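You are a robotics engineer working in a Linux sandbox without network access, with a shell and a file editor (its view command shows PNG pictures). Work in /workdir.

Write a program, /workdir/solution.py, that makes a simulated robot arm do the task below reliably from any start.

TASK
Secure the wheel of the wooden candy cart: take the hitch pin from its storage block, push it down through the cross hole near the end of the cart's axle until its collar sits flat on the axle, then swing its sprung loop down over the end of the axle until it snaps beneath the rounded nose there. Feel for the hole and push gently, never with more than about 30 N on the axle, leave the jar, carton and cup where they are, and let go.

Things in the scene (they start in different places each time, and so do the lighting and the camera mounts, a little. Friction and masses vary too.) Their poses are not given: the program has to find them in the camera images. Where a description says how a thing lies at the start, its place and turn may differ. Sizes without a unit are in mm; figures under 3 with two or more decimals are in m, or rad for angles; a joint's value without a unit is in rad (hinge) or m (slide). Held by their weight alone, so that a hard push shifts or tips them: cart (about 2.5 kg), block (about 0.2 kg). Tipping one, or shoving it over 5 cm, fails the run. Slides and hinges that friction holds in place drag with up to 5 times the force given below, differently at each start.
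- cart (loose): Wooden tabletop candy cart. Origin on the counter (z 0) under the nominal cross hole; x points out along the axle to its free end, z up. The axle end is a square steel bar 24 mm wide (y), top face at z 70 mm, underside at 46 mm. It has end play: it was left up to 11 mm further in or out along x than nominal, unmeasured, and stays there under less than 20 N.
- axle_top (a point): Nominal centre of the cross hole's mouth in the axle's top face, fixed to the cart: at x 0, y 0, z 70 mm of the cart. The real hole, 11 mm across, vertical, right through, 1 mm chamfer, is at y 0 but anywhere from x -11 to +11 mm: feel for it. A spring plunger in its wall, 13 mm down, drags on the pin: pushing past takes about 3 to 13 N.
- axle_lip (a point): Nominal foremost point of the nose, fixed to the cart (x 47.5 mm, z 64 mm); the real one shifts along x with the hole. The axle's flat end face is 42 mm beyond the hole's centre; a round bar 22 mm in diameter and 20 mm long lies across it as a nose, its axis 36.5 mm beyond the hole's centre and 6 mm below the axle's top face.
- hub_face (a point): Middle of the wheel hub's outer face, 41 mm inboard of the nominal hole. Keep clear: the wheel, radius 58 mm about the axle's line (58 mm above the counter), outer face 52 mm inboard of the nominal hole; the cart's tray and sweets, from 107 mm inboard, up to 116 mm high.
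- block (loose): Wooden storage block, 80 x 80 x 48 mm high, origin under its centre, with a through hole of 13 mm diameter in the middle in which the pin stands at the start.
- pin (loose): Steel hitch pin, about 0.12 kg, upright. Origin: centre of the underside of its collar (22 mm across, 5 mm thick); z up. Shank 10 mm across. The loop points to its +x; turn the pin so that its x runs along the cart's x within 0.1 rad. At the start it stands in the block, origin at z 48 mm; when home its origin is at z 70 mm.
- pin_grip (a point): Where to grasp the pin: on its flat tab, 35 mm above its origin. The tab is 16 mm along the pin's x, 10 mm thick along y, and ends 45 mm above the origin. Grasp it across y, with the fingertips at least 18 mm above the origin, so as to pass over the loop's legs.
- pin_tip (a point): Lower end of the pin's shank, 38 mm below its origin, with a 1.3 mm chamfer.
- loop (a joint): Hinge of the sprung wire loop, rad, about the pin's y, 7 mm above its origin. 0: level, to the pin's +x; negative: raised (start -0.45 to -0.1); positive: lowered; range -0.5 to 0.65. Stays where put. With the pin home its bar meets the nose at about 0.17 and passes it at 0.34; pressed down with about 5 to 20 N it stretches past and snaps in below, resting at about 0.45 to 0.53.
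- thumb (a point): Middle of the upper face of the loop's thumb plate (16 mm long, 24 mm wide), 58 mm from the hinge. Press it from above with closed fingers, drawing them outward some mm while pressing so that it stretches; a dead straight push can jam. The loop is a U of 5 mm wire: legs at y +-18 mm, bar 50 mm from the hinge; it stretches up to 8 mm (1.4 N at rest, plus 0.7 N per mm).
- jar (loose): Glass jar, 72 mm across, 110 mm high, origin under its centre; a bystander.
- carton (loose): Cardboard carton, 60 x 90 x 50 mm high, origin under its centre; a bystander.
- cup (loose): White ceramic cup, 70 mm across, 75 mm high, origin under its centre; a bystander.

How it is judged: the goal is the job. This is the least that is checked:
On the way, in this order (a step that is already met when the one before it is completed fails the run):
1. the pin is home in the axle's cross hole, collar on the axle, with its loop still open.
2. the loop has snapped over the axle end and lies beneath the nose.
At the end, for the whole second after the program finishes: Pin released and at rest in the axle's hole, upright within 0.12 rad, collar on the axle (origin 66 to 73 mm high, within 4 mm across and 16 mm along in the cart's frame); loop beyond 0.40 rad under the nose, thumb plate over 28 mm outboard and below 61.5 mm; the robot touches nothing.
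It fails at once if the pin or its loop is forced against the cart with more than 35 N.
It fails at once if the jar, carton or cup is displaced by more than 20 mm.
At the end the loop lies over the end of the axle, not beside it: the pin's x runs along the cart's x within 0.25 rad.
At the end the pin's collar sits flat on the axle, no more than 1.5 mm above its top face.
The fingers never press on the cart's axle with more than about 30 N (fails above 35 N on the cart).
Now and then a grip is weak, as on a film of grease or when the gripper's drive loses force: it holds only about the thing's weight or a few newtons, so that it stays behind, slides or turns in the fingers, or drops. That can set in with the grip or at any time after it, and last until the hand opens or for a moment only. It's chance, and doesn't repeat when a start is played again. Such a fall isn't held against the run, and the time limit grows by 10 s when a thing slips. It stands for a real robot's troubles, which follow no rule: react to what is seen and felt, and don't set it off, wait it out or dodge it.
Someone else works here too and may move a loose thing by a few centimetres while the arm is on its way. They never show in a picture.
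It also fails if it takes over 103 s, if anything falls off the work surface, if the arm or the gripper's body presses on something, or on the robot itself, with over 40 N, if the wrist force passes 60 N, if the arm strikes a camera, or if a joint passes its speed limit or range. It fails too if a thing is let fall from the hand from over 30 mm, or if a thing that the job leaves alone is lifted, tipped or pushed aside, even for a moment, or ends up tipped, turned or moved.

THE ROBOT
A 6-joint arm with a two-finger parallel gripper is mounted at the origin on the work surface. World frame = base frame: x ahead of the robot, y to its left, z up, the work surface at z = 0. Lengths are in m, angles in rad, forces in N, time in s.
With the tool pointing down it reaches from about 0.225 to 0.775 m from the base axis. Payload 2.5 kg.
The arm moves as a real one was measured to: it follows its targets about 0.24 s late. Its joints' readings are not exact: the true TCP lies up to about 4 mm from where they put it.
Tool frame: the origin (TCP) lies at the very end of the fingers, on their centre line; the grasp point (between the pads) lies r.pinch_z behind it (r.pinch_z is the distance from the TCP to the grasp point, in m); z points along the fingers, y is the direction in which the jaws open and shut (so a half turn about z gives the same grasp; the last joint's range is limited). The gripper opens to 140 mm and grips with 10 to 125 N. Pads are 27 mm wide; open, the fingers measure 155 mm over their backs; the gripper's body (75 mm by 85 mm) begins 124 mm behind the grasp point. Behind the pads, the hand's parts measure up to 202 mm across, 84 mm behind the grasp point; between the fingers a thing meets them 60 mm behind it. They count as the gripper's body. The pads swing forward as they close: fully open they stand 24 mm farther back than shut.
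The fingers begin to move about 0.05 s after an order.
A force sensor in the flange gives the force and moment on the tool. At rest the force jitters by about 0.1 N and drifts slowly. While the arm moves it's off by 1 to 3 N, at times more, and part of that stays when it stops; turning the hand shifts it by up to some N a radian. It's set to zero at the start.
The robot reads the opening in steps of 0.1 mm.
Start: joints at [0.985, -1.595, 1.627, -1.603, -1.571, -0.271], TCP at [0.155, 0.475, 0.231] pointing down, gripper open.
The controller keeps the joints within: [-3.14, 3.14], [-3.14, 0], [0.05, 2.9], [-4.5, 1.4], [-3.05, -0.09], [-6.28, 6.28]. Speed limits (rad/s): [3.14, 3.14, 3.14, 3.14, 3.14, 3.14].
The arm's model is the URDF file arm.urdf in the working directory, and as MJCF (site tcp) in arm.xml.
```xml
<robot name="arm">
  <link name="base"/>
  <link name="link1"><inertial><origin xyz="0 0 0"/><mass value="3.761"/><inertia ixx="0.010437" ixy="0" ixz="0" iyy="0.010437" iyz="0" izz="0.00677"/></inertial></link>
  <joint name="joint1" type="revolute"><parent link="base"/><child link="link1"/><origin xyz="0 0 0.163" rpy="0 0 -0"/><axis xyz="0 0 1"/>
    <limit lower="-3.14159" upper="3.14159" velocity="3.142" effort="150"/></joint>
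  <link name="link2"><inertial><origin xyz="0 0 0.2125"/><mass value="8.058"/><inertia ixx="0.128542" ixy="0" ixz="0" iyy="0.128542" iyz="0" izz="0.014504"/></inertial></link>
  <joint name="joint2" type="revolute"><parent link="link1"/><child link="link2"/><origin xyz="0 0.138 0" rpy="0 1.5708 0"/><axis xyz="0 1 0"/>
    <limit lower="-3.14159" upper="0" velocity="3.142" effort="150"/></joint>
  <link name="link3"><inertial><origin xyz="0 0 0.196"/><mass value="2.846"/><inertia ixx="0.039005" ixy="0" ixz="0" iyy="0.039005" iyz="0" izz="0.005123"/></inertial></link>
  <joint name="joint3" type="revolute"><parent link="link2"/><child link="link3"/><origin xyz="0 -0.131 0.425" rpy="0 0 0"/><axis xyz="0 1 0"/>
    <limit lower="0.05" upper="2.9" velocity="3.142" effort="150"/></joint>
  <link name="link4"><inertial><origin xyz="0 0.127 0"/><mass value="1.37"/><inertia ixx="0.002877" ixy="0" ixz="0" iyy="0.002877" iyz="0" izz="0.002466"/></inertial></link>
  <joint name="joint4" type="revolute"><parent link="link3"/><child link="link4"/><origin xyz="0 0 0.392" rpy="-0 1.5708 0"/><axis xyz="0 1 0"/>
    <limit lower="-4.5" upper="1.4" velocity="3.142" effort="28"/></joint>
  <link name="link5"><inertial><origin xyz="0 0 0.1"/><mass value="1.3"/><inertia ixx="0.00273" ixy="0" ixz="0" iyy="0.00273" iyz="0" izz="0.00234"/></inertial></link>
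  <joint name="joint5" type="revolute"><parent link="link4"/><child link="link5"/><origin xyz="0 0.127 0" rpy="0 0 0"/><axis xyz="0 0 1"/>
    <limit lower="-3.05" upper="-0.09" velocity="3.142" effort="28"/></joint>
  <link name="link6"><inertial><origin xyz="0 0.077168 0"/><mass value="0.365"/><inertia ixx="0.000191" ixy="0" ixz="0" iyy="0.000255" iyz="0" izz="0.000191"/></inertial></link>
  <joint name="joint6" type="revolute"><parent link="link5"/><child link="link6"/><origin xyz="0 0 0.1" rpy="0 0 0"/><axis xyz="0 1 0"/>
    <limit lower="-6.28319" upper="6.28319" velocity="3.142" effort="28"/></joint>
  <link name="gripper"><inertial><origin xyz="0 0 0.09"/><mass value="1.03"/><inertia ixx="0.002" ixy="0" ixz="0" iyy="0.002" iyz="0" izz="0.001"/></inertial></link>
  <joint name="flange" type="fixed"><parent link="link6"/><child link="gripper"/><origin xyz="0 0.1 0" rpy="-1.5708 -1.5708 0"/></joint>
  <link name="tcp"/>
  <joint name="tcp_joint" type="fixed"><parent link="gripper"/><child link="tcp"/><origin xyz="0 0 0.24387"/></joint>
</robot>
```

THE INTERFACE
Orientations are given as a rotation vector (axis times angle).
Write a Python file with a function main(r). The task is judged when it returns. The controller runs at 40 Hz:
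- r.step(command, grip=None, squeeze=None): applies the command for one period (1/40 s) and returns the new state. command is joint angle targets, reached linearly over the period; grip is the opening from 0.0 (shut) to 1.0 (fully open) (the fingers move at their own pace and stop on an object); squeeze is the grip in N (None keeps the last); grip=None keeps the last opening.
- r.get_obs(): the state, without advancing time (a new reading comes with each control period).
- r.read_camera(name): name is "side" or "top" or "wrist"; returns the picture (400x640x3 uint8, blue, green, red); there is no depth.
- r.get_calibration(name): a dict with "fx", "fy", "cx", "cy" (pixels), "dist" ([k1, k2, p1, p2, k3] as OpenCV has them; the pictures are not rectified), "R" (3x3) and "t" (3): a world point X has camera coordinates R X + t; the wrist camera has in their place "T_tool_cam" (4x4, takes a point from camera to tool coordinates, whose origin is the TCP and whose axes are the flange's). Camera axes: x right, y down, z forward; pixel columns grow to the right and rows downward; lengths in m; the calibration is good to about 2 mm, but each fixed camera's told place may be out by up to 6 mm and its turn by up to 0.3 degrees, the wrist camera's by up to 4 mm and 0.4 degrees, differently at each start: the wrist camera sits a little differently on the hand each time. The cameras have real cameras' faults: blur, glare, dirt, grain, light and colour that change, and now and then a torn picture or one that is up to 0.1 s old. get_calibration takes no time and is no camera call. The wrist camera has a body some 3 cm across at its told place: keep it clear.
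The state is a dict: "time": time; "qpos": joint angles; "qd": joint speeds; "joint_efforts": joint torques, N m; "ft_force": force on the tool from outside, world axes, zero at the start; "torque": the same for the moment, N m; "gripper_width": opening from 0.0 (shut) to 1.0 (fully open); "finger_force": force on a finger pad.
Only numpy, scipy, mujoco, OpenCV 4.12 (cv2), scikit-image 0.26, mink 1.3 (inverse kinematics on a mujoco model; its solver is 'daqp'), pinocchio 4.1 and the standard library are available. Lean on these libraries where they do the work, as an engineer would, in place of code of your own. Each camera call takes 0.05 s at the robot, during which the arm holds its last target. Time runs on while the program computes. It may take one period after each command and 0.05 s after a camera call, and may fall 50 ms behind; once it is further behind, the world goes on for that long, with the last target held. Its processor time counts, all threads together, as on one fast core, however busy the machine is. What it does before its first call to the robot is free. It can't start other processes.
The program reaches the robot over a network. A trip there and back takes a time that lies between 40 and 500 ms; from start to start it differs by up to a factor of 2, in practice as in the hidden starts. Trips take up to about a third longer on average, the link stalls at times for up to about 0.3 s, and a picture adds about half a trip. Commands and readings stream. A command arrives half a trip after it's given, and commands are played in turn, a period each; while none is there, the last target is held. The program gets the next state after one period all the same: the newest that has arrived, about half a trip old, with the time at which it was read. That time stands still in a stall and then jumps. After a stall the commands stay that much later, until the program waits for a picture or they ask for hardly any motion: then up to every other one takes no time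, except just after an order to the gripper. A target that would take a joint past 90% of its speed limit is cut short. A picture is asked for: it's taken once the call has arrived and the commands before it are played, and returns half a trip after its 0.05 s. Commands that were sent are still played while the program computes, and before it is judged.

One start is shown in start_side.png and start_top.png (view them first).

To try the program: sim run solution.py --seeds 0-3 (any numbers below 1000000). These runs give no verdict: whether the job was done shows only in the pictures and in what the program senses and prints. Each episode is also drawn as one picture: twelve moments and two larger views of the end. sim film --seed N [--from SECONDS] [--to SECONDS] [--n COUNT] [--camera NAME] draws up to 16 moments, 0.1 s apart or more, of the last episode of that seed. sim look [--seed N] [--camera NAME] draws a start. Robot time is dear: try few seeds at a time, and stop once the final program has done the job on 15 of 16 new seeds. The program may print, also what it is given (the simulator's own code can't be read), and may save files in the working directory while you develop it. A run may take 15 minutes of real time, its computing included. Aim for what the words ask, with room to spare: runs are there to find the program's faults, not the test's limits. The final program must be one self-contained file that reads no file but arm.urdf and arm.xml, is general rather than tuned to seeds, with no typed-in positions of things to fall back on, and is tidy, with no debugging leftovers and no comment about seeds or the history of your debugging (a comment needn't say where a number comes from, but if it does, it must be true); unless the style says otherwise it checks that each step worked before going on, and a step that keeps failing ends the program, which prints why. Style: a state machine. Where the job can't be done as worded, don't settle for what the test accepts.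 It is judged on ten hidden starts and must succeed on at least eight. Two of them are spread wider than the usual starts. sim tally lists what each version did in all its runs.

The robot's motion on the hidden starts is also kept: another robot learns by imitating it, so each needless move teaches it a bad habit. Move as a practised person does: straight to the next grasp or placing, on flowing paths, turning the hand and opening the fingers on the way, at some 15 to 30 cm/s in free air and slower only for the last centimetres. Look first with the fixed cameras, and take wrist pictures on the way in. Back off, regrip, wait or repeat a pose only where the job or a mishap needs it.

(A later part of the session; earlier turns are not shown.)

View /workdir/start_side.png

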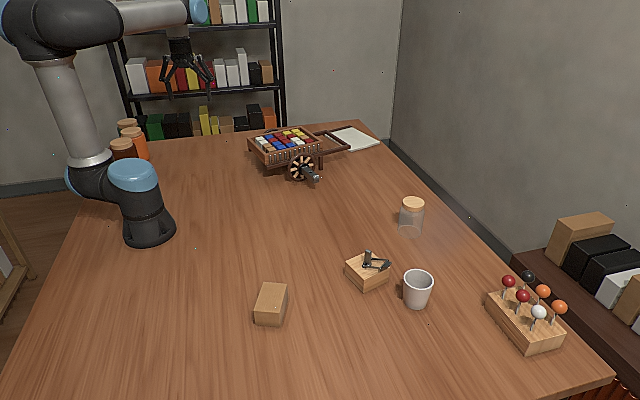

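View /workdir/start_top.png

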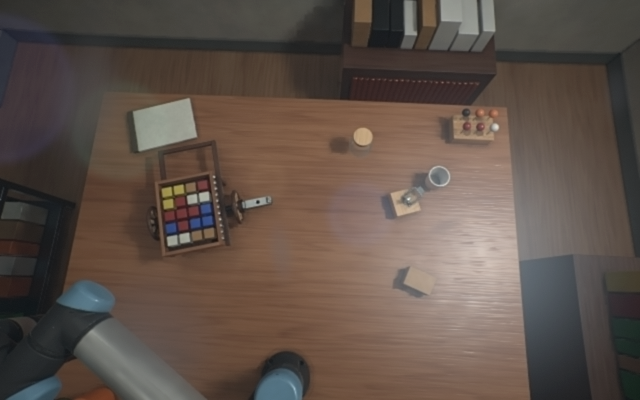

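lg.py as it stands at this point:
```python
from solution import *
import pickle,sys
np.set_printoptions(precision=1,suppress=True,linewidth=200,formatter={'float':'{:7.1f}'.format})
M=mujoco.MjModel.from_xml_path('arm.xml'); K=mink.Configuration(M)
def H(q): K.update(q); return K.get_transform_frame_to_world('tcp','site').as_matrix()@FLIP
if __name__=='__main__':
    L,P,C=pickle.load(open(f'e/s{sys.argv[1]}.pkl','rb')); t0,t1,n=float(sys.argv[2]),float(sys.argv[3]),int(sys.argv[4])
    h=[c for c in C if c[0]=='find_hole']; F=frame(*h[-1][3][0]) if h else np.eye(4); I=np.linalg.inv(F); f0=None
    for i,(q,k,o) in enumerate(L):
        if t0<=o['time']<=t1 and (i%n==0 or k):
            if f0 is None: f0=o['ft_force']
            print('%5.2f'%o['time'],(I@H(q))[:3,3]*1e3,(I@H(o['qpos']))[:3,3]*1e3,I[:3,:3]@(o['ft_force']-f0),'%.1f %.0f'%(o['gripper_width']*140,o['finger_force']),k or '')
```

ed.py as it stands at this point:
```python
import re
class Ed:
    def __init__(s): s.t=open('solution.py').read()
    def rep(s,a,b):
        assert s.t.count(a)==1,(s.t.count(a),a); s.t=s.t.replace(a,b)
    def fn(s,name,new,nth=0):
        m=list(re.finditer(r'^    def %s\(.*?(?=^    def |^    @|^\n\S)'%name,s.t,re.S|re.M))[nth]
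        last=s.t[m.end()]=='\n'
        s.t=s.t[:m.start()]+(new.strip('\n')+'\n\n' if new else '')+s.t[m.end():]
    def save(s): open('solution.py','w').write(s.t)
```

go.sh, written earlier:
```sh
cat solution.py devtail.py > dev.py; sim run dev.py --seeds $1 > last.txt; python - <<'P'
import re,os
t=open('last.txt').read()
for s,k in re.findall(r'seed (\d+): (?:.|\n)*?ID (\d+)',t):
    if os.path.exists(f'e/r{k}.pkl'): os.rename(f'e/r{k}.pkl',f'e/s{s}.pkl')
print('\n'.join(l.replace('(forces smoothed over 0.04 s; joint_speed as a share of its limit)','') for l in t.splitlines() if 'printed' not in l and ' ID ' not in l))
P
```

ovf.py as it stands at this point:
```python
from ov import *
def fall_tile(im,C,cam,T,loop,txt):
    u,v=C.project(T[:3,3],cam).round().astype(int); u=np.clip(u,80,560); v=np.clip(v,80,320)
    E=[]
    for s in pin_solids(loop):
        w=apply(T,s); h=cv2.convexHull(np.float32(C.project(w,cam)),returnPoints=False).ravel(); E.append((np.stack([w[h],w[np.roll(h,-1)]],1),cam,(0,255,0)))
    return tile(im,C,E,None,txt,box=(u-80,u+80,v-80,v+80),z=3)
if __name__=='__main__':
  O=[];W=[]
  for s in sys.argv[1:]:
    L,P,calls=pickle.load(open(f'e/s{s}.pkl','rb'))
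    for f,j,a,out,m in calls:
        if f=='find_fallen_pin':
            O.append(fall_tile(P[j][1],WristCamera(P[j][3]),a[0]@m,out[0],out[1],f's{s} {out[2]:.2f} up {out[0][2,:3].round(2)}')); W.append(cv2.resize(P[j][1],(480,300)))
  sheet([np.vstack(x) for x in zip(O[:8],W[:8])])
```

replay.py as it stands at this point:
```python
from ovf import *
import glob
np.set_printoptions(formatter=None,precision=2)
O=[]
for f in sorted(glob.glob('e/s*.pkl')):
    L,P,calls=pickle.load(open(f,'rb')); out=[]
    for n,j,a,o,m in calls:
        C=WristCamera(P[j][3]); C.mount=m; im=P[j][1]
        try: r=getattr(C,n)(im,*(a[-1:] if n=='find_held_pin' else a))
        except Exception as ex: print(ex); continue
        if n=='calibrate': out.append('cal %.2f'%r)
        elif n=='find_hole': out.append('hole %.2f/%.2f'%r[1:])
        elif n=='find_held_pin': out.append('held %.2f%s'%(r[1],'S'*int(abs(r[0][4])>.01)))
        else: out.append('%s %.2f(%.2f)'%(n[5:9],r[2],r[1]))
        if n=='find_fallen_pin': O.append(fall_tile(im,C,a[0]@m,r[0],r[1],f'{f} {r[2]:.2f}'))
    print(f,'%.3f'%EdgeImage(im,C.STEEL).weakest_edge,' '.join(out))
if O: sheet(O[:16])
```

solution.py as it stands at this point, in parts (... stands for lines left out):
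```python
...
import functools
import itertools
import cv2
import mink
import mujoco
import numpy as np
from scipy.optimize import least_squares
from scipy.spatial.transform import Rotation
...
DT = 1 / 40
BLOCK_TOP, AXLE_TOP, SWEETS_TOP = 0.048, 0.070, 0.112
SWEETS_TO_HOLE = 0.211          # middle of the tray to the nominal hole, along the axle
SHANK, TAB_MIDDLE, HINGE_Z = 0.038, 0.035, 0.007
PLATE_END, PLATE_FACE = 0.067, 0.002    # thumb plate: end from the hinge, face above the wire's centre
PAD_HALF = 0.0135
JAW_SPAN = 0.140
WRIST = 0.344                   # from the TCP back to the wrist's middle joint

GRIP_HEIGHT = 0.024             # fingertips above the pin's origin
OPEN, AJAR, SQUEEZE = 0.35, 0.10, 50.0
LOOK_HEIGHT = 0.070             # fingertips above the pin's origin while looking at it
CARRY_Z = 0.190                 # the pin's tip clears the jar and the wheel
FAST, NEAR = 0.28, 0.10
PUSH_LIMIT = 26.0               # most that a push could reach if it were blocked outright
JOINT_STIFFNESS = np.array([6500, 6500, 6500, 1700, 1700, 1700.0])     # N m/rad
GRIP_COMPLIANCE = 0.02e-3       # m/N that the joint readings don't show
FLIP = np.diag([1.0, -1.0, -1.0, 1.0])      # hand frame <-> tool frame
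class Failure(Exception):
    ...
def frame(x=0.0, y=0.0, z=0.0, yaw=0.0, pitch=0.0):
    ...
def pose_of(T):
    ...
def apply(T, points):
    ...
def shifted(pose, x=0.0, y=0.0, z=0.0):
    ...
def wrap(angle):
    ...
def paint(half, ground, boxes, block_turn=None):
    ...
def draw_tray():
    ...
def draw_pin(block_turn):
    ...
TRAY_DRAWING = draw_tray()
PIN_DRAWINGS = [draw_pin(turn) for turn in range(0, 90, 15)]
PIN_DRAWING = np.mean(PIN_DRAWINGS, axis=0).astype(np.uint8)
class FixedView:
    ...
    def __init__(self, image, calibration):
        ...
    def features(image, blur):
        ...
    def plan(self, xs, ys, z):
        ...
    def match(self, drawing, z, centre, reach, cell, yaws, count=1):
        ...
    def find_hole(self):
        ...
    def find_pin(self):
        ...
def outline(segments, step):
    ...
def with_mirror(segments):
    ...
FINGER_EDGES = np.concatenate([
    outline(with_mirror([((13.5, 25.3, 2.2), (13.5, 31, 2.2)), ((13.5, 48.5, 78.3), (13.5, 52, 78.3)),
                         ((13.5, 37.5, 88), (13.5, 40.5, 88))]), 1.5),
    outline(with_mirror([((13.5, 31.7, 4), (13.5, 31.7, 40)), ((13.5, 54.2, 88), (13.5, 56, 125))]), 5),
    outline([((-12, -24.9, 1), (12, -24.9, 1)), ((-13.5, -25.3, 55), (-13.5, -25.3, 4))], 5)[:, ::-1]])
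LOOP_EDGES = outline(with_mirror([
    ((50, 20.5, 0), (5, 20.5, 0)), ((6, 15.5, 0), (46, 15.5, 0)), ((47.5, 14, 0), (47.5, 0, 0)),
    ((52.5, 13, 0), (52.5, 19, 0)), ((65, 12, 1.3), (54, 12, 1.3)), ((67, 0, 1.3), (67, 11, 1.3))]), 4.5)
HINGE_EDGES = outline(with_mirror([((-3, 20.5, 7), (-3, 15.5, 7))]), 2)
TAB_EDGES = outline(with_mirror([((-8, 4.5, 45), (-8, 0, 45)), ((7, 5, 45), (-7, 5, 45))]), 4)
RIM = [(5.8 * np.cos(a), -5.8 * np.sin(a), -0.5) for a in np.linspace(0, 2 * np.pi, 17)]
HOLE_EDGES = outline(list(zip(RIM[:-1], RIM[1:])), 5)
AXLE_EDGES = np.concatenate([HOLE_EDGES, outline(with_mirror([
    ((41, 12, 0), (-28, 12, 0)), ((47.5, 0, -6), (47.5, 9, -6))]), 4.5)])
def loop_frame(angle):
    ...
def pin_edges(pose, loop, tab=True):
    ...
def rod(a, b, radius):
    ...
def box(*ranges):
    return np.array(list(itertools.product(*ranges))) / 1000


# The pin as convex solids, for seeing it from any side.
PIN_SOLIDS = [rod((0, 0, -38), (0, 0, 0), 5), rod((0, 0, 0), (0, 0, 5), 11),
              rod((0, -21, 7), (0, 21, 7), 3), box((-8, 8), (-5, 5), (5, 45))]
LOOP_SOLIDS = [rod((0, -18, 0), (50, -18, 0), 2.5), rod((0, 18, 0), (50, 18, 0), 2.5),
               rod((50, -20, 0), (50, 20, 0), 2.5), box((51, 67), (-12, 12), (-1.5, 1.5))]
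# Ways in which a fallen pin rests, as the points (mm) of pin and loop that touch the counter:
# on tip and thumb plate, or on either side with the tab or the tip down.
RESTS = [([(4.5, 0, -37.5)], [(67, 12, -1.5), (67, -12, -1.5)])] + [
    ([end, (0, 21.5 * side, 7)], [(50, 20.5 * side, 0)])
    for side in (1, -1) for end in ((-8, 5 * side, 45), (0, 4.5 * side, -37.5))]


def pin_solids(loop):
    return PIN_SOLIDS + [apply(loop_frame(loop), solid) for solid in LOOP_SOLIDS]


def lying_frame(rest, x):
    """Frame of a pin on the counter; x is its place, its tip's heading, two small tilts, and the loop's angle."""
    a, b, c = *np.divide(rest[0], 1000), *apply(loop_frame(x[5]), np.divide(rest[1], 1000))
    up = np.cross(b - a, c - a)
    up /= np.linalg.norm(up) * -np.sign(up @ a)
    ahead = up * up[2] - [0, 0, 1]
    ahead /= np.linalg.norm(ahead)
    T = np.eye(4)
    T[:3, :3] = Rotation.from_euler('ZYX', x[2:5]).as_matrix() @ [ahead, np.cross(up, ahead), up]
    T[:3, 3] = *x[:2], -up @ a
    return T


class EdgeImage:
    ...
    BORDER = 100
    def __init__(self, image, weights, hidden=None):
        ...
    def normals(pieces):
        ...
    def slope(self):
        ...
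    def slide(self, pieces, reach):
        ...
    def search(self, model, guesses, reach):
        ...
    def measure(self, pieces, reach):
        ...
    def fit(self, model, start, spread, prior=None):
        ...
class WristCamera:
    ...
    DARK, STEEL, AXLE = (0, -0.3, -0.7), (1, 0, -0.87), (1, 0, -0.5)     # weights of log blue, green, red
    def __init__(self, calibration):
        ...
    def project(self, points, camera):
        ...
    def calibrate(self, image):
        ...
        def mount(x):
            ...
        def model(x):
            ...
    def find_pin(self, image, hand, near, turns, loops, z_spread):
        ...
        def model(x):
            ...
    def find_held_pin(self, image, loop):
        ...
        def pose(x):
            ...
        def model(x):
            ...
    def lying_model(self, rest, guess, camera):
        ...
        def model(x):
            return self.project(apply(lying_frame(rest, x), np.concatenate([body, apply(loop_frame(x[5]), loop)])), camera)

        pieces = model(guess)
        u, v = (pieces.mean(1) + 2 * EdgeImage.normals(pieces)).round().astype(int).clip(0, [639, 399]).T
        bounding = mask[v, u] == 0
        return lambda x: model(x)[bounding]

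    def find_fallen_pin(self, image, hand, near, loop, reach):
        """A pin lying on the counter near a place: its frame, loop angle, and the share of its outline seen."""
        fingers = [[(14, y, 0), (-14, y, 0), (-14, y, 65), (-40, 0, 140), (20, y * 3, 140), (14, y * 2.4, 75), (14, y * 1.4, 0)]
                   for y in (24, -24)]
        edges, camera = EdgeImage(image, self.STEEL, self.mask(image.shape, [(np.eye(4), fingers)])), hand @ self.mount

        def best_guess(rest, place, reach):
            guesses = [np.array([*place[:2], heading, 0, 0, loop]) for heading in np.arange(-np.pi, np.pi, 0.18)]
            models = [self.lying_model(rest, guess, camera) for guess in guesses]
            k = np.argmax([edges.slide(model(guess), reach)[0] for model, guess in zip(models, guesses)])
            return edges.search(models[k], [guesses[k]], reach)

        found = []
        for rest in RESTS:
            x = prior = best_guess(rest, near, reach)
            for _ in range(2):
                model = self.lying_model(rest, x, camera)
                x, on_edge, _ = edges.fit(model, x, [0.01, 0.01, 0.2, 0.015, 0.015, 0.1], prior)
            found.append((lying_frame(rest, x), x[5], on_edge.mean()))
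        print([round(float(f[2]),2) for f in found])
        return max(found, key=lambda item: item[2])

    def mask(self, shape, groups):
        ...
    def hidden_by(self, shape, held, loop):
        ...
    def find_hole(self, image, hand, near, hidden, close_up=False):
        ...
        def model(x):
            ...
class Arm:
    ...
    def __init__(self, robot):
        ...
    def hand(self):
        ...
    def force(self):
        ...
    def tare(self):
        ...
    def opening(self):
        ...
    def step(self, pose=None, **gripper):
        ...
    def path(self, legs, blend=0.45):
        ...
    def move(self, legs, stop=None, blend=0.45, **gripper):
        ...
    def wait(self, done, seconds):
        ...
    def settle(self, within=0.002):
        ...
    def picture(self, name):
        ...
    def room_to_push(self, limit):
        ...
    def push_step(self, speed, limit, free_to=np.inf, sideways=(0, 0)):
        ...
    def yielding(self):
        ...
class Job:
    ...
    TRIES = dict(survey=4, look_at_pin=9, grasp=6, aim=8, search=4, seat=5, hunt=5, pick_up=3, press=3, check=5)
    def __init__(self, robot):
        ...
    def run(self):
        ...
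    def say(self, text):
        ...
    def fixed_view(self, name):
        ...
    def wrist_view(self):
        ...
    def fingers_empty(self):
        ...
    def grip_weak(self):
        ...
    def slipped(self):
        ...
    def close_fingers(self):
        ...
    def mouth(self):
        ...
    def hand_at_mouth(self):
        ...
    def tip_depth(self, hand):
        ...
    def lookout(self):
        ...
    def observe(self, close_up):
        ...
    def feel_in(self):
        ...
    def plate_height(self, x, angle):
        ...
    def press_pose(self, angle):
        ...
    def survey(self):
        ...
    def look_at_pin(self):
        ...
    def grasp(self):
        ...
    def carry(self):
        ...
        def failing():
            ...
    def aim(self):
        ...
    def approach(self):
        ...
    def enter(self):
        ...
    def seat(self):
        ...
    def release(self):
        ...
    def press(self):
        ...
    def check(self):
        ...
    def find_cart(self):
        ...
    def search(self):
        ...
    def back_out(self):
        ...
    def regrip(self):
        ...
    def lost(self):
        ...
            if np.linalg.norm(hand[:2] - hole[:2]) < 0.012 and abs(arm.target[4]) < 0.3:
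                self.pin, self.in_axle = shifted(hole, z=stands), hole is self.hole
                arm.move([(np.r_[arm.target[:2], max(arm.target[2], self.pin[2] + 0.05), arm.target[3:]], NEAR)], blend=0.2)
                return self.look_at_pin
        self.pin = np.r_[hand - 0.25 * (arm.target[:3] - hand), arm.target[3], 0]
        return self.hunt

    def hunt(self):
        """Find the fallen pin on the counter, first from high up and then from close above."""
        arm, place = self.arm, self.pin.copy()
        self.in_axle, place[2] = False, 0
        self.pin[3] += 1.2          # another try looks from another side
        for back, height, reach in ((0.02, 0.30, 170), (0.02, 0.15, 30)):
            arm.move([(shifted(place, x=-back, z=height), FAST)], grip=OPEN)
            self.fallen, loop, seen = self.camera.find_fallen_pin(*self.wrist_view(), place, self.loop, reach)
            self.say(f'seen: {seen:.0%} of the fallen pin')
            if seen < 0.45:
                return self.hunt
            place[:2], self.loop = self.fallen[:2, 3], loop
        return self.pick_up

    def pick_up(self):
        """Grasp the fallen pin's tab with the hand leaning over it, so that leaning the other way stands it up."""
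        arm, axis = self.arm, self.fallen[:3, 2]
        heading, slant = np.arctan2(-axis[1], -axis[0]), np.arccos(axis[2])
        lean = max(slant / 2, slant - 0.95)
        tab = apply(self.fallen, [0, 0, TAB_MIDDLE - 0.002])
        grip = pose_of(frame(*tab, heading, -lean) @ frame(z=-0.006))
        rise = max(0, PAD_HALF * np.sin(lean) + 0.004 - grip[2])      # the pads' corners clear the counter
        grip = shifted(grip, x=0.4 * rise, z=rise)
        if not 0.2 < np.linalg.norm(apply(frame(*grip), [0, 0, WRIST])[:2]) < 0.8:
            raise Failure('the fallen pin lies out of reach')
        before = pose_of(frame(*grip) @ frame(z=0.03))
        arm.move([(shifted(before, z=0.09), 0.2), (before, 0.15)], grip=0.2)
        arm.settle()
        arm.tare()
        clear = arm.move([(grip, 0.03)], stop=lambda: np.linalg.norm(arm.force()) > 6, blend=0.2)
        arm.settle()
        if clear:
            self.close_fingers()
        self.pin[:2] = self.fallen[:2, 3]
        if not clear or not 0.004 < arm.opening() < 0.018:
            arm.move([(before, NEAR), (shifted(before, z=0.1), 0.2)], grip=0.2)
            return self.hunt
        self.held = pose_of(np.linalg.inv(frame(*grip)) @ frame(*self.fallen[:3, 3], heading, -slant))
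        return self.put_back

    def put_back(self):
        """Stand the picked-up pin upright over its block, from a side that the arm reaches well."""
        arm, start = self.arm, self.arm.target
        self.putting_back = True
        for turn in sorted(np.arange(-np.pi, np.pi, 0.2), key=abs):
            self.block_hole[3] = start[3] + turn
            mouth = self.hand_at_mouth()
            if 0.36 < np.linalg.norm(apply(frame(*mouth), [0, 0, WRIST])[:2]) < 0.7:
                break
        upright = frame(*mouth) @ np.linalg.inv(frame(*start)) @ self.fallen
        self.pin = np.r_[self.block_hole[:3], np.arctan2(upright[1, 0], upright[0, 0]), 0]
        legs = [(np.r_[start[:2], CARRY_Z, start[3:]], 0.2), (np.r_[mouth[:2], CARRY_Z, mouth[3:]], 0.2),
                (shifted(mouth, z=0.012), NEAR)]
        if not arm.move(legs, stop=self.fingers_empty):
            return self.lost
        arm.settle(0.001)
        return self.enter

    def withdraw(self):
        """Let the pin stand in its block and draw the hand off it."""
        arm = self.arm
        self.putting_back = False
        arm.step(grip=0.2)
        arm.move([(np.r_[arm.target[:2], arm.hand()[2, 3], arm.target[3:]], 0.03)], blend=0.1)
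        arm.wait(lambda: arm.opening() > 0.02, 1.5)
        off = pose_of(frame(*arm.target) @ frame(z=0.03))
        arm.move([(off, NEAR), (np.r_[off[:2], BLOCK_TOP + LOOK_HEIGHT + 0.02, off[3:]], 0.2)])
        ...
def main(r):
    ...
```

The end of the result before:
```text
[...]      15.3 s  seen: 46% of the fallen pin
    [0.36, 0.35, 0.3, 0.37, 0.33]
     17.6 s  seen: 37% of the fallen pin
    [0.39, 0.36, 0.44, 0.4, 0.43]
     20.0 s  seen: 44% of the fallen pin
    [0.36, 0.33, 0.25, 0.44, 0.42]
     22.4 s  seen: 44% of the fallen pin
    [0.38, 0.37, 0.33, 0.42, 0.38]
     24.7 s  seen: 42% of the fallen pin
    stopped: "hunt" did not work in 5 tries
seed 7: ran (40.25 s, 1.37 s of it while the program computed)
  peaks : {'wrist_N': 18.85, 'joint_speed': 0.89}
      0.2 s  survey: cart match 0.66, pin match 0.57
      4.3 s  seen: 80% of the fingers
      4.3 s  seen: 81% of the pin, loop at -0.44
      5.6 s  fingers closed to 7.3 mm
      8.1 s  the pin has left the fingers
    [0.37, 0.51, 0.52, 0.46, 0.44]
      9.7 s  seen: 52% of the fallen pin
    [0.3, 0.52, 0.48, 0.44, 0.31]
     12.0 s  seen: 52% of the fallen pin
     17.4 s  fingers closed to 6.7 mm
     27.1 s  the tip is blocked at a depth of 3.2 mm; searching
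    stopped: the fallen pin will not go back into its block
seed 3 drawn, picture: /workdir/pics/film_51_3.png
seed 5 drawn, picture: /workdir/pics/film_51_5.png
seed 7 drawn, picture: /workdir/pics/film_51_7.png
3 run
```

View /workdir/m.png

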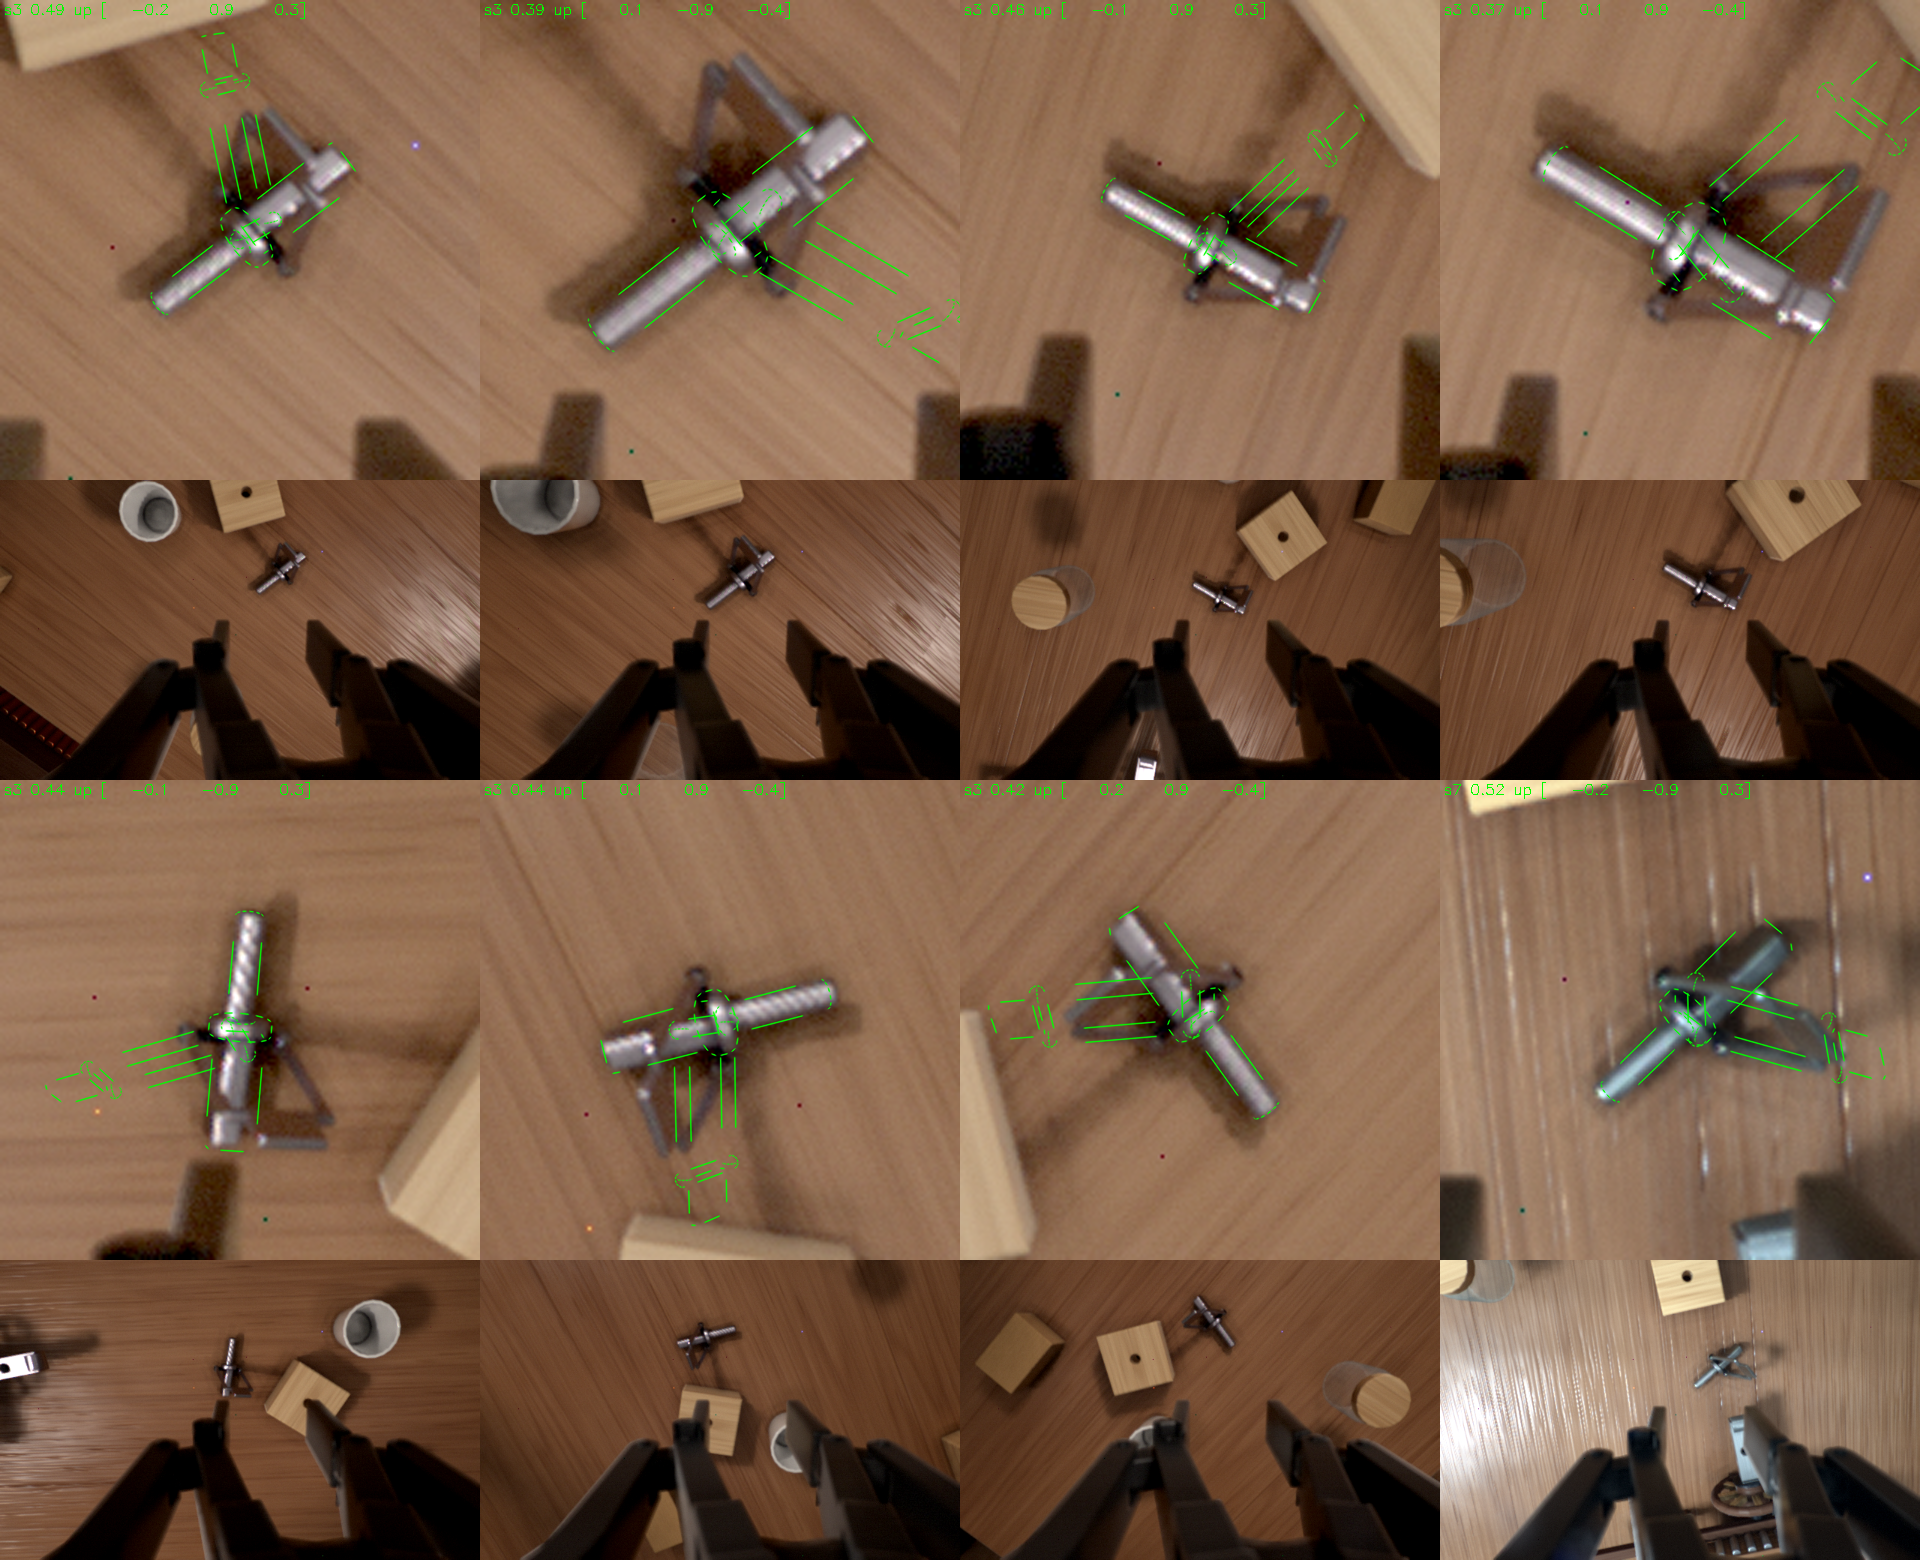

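```bash
cd /workdir; mv e/s3.pkl e/s5.pkl; sed -i 's/re.findall(r.seed (\\d+): (?:.|\\n)\*?ID (\\d+).,t)/re.findall(r"seed (\\d+): (?:(?!seed )(?:.|\\n))*?ID (\\d+)",t)/' go.sh; grep findall go.sh; python - <<'E'
from lg import *
for s,t0,t1 in((1,21.5,29.3),(6,22.9,32.7),(4,22.5,28)):
    L,P,calls=pickle.load(open(f'e/s{s}.pkl','rb'))
    g=lambda t:[l for l in L if l[2]['time']>=t][0]
    a=pose_of(H(g(t0-.8)[0]));b=pose_of(H(g(t1)[2]['qpos'])); pins=[c[3][0] for c in calls if c[0]=='find_pin']
    print(s,a[3:]*57,frame(yaw=-a[3])[:3,:3]@(b-a)[:3]*1e3,frame(yaw=-a[3])[:3,:3]@(pins[1]-pins[0])[:3]*1e3,[(round(c[3][1],2),c[3][0][:3,3]*1e3) for c in calls if c[0]=='find_fallen_pin'],pins and [round(c[3][1],2) for c in calls if c[0]=='find_pin'])
E
sim film --seed 3 --from 24.5 --to 27.4 --n 6
```

View /workdir/pics/film_51_3.png

```text
for s,k in re.findall(r"seed (\d+): (?:(?!seed )(?:.|\n))*?ID (\d+)",t):
1 [  107.5    16.0] [    1.6     0.7   -39.3] [   -0.8     0.9    -0.2] [(np.float64(0.05), array([  425.4,   -55.8,    34.1])), (np.float64(0.06), array([  425.4,   -55.5,    34.2]))] [np.float64(-0.13), np.float64(-0.02), np.float64(0.42)]
6 [   99.5    19.9] [    4.7    -1.6   -39.7] [   -0.5    -0.9    -1.0] [(np.float64(-0.14), array([  506.4,    26.1,    31.6])), (np.float64(-0.14), array([  506.0,    26.2,    31.6]))] [np.float64(-0.27), np.float64(-0.23), np.float64(0.43)]
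4 [   80.0    25.3] [    0.9     0.4   -38.5] [   -0.4     0.4     0.2] [(np.float64(-0.39), array([  518.7,  -153.9,    29.2])), (np.float64(-0.38), array([  518.9,  -154.5,    29.7]))] [np.float64(-0.36), np.float64(-0.29), np.float64(0.45)]
picture: /workdir/pics/part_1_3.png
```

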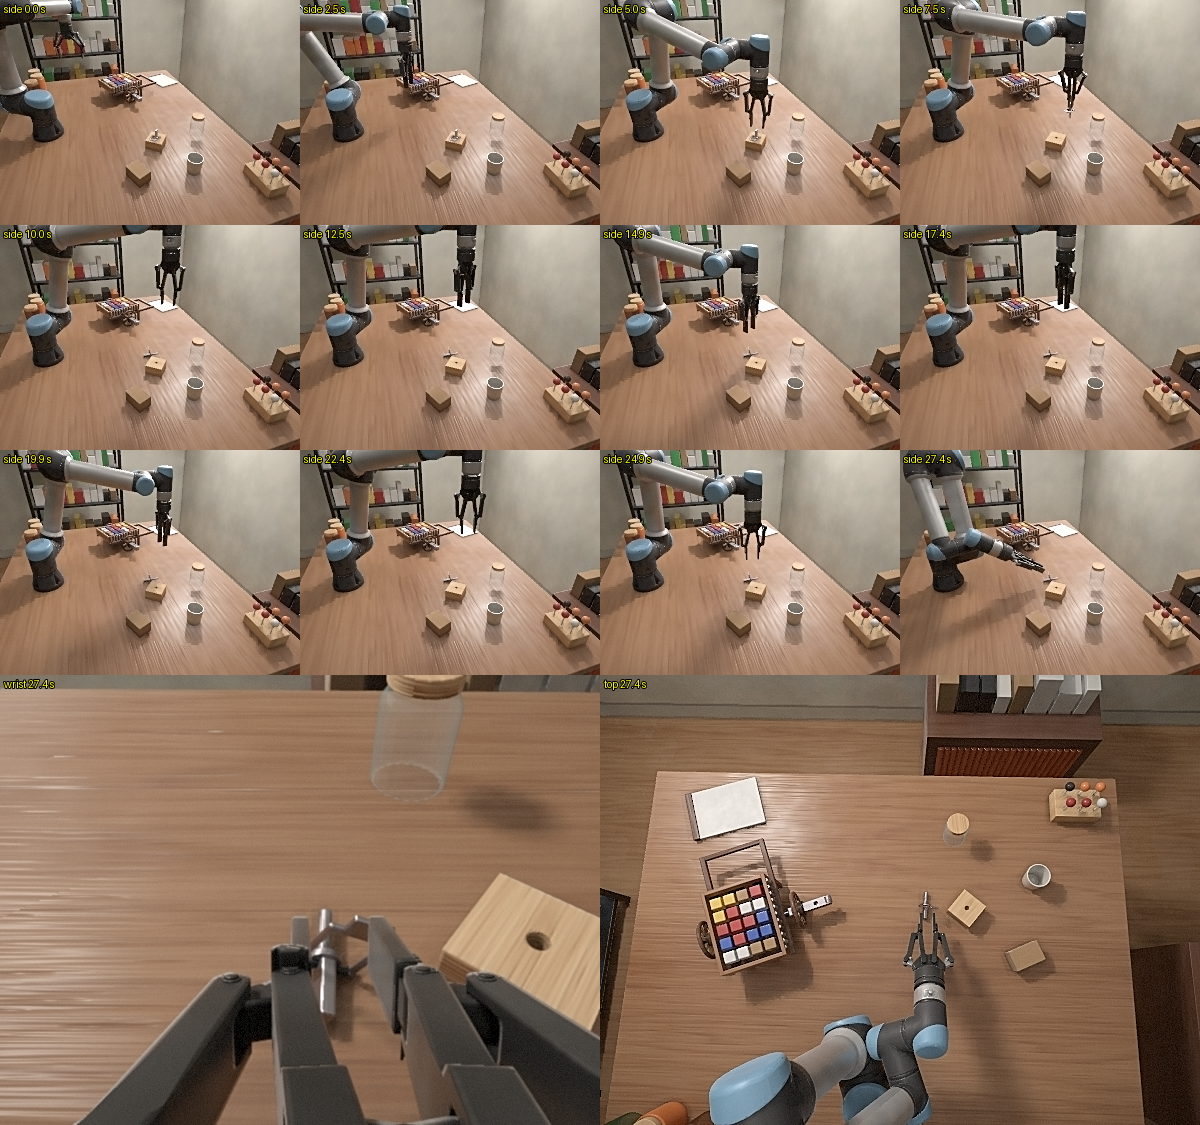

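```bash
cd /workdir; python - <<'E'
from ed import *
e=Ed()
a=e.t.index("# Ways in which a fallen pin"); b=e.t.index("def pin_solids")
e.t=e.t[:a]+'''# Ways in which a fallen pin rests, as the points (mm) of pin and loop that touch the counter:
# on tip and thumb plate, or, with the tab or the tip down, on either side or on its back.
RESTS = [([(4.5, 0, -37.5)], [(67, 12, -1.5), (67, -12, -1.5)])]
for side in (1, -1):
    RESTS += [([end, (0, 21.5 * side, 7)], [(50, 20.5 * side, 0)])
              for end in ((-8, 5 * side, 45), (0, 4.5 * side, -37.5))]
    RESTS += [([end, (-10.2, 4.2 * side, 2), (-3, 21 * side, 7)], [])
              for end in ((-8, 5 * side, 45), (-4.5, 2 * side, -37.5))]


'''+e.t[b:]
e.rep("np.divide(rest[1], 1000))","np.reshape(rest[1], (-1, 3)) / 1000)")
e.fn('step','''
    def solve(self, joints, pose, iterations=2):
        """Move a joint configuration to the pose."""
        self.task.set_target(mink.SE3.from_matrix(frame(*pose) @ FLIP))
        for _ in range(iterations):
            joints.integrate_inplace(mink.solve_ik(joints, [self.task], DT, 'daqp', 1e-9, limits=self.limits), DT)

    def step(self, pose=None, **gripper):
        if pose is not None:
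            self.target = np.array(pose)
            self.solve(self.command, pose)
        self.state = self.robot.step(self.command.q, **gripper)
        self.recent = self.recent[-5:] + [self.state['ft_force']]

    def can_follow(self, legs):
        """Whether the arm gets along the legs without stretching out, folding up, or whipping a joint."""
        joints = mink.Configuration(self.model, self.command.q)
        for pose in self.path(legs)[::4]:
            before = joints.q
            self.solve(joints, pose, 3)
            if (np.abs(joints.q - before).max() > 2.2 * 4 * DT or not 0.3 < joints.q[2] < 2.45
                    or np.linalg.norm(self.task.compute_error(joints)) > 0.002):
                return False
        return True
''')
e.fn('hunt','''
    def hunt(self):
        """Find the fallen pin on the counter, first from high up and then from close above."""
        arm, place = self.arm, self.pin.copy()
        self.in_axle, place[2] = False, 0
        self.pin[3] += 1.2          # another try looks from another side
        for height, reach, enough in ((0.30, 170, 0.45), (0.15, 30, 0.6)):
            arm.move([(shifted(place, x=-0.02, z=height), FAST)], grip=OPEN)
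            self.fallen, loop, seen = self.camera.find_fallen_pin(*self.wrist_view(), place, self.loop, reach)
            self.say(f'seen: {seen:.0%} of the fallen pin')
            if seen < enough:
                return self.hunt
            place[:2] = self.fallen[:2, 3]
        self.pin[:2], self.loop = place[:2], loop
        return self.pick_up
''')
e.fn('pick_up','''
    def pick_up(self):
        """Grasp the fallen pin's tab with the hand leaning over it, so that leaning the other way stands it up."""
        arm, axis = self.arm, self.fallen[:3, 2]
        heading, slant = np.arctan2(-axis[1], -axis[0]), np.arccos(axis[2])
        tab = apply(self.fallen, [0, 0, TAB_MIDDLE - 0.002])
        for lean in np.arange(max(slant / 2, slant - 0.95), slant - 1.4, -0.15):
            grip = pose_of(frame(*tab, heading, -lean) @ frame(z=-0.006))
            rise = max(0, PAD_HALF * np.sin(lean) + 0.004 - grip[2])      # the pads' corners clear the counter
            grip = shifted(grip, x=0.4 * rise, z=rise)
            before = pose_of(frame(*grip) @ frame(z=0.03))
            legs = [(shifted(before, z=0.09), 0.2), (before, 0.15)]
            if arm.can_follow(legs + [(grip, NEAR), (np.r_[grip[:2], CARRY_Z, grip[3:]], 0.2)]):
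                break
        else:
            raise Failure('the fallen pin lies out of reach')
        arm.move(legs, grip=0.2)
        arm.settle()
        arm.tare()
        clear = arm.move([(grip, 0.03)], stop=lambda: np.linalg.norm(arm.force()) > 6, blend=0.2)
        if clear:
            arm.settle()
            self.close_fingers()
        if not clear or not 0.004 < arm.opening() < 0.018:
            arm.move([(before, NEAR), (shifted(before, z=0.1), 0.2)], grip=0.2)
            return self.hunt
        self.held = pose_of(np.linalg.inv(frame(*grip)) @ frame(*self.fallen[:3, 3], heading, -slant))
        return self.put_back
''')
e.fn('put_back','''
    def put_back(self):
        """Stand the picked-up pin upright over its block, from a side that is in reach and away from the cart."""
        arm, start, tray = self.arm, self.arm.target, shifted(self.hole, x=-SWEETS_TO_HOLE)
        self.putting_back = True
        for turn in sorted(np.arange(-np.pi, np.pi, 0.4), key=abs):
            self.block_hole[3] = start[3] + turn
            mouth = self.hand_at_mouth()
            legs = [(np.r_[start[:2], CARRY_Z, start[3:]], 0.2), (np.r_[mouth[:2], CARRY_Z, mouth[3:]], 0.2),
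                    (shifted(mouth, z=0.012), NEAR)]
            body = apply(frame(*mouth), [0, 0, 0.2])
            if np.linalg.norm(body[:2] - tray[:2]) > 0.22 and arm.can_follow(legs + [(shifted(mouth, z=-SHANK), NEAR)]):
                break
        else:
            raise Failure('the fallen pin cannot be stood up within reach')
        upright = frame(*mouth) @ np.linalg.inv(frame(*start)) @ self.fallen
        self.pin = np.r_[self.block_hole[:3], np.arctan2(upright[1, 0], upright[0, 0]), 0]
        if not arm.move(legs, stop=self.fingers_empty):
            return self.lost
        arm.settle(0.001)
        return self.enter
''')
e.rep("WRIST = 0.344                   # from the TCP back to the wrist's middle joint\n","")
e.save()
E
sed -i "s#sorted(glob.glob('e/s\*.pkl'))#[f'e/s{s}.pkl' for s in sys.argv[1:]]#" replay.py; python replay.py 5 7
```

View /workdir/m.png

```text
[0.37, 0.37, 0.33, 0.49, 0.54, 0.4, 0.49, 0.62, 0.47]
[0.32, 0.39, 0.18, 0.48, 0.38, 0.34, 0.18, 0.46, 0.57]
[0.39, 0.38, 0.29, 0.48, 0.4, 0.37, 0.46, 0.58, 0.51]
[0.36, 0.35, 0.3, 0.41, 0.42, 0.37, 0.33, 0.51, 0.34]
[0.39, 0.36, 0.44, 0.44, 0.42, 0.4, 0.43, 0.57, 0.49]
[0.36, 0.33, 0.25, 0.48, 0.59, 0.44, 0.42, 0.67, 0.49]
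[0.38, 0.37, 0.33, 0.49, 0.47, 0.42, 0.38, 0.6, 0.51]
e/s5.pkl 0.020 cal 0.90 pin 0.75(-0.42) fall 0.62(-0.49) fall 0.57(-0.51) fall 0.58(-0.51) fall 0.51(-0.31) fall 0.57(-0.31) fall 0.67(-0.32) fall 0.60(-0.33)
[0.37, 0.51, 0.52, 0.81, 0.64, 0.46, 0.44, 0.51, 0.51]
[0.3, 0.52, 0.48, 0.79, 0.61, 0.44, 0.31, 0.45, 0.44]
e/s7.pkl 0.012 cal 0.80 pin 0.81(-0.44) fall 0.81(-0.35) fall 0.79(-0.34)
```

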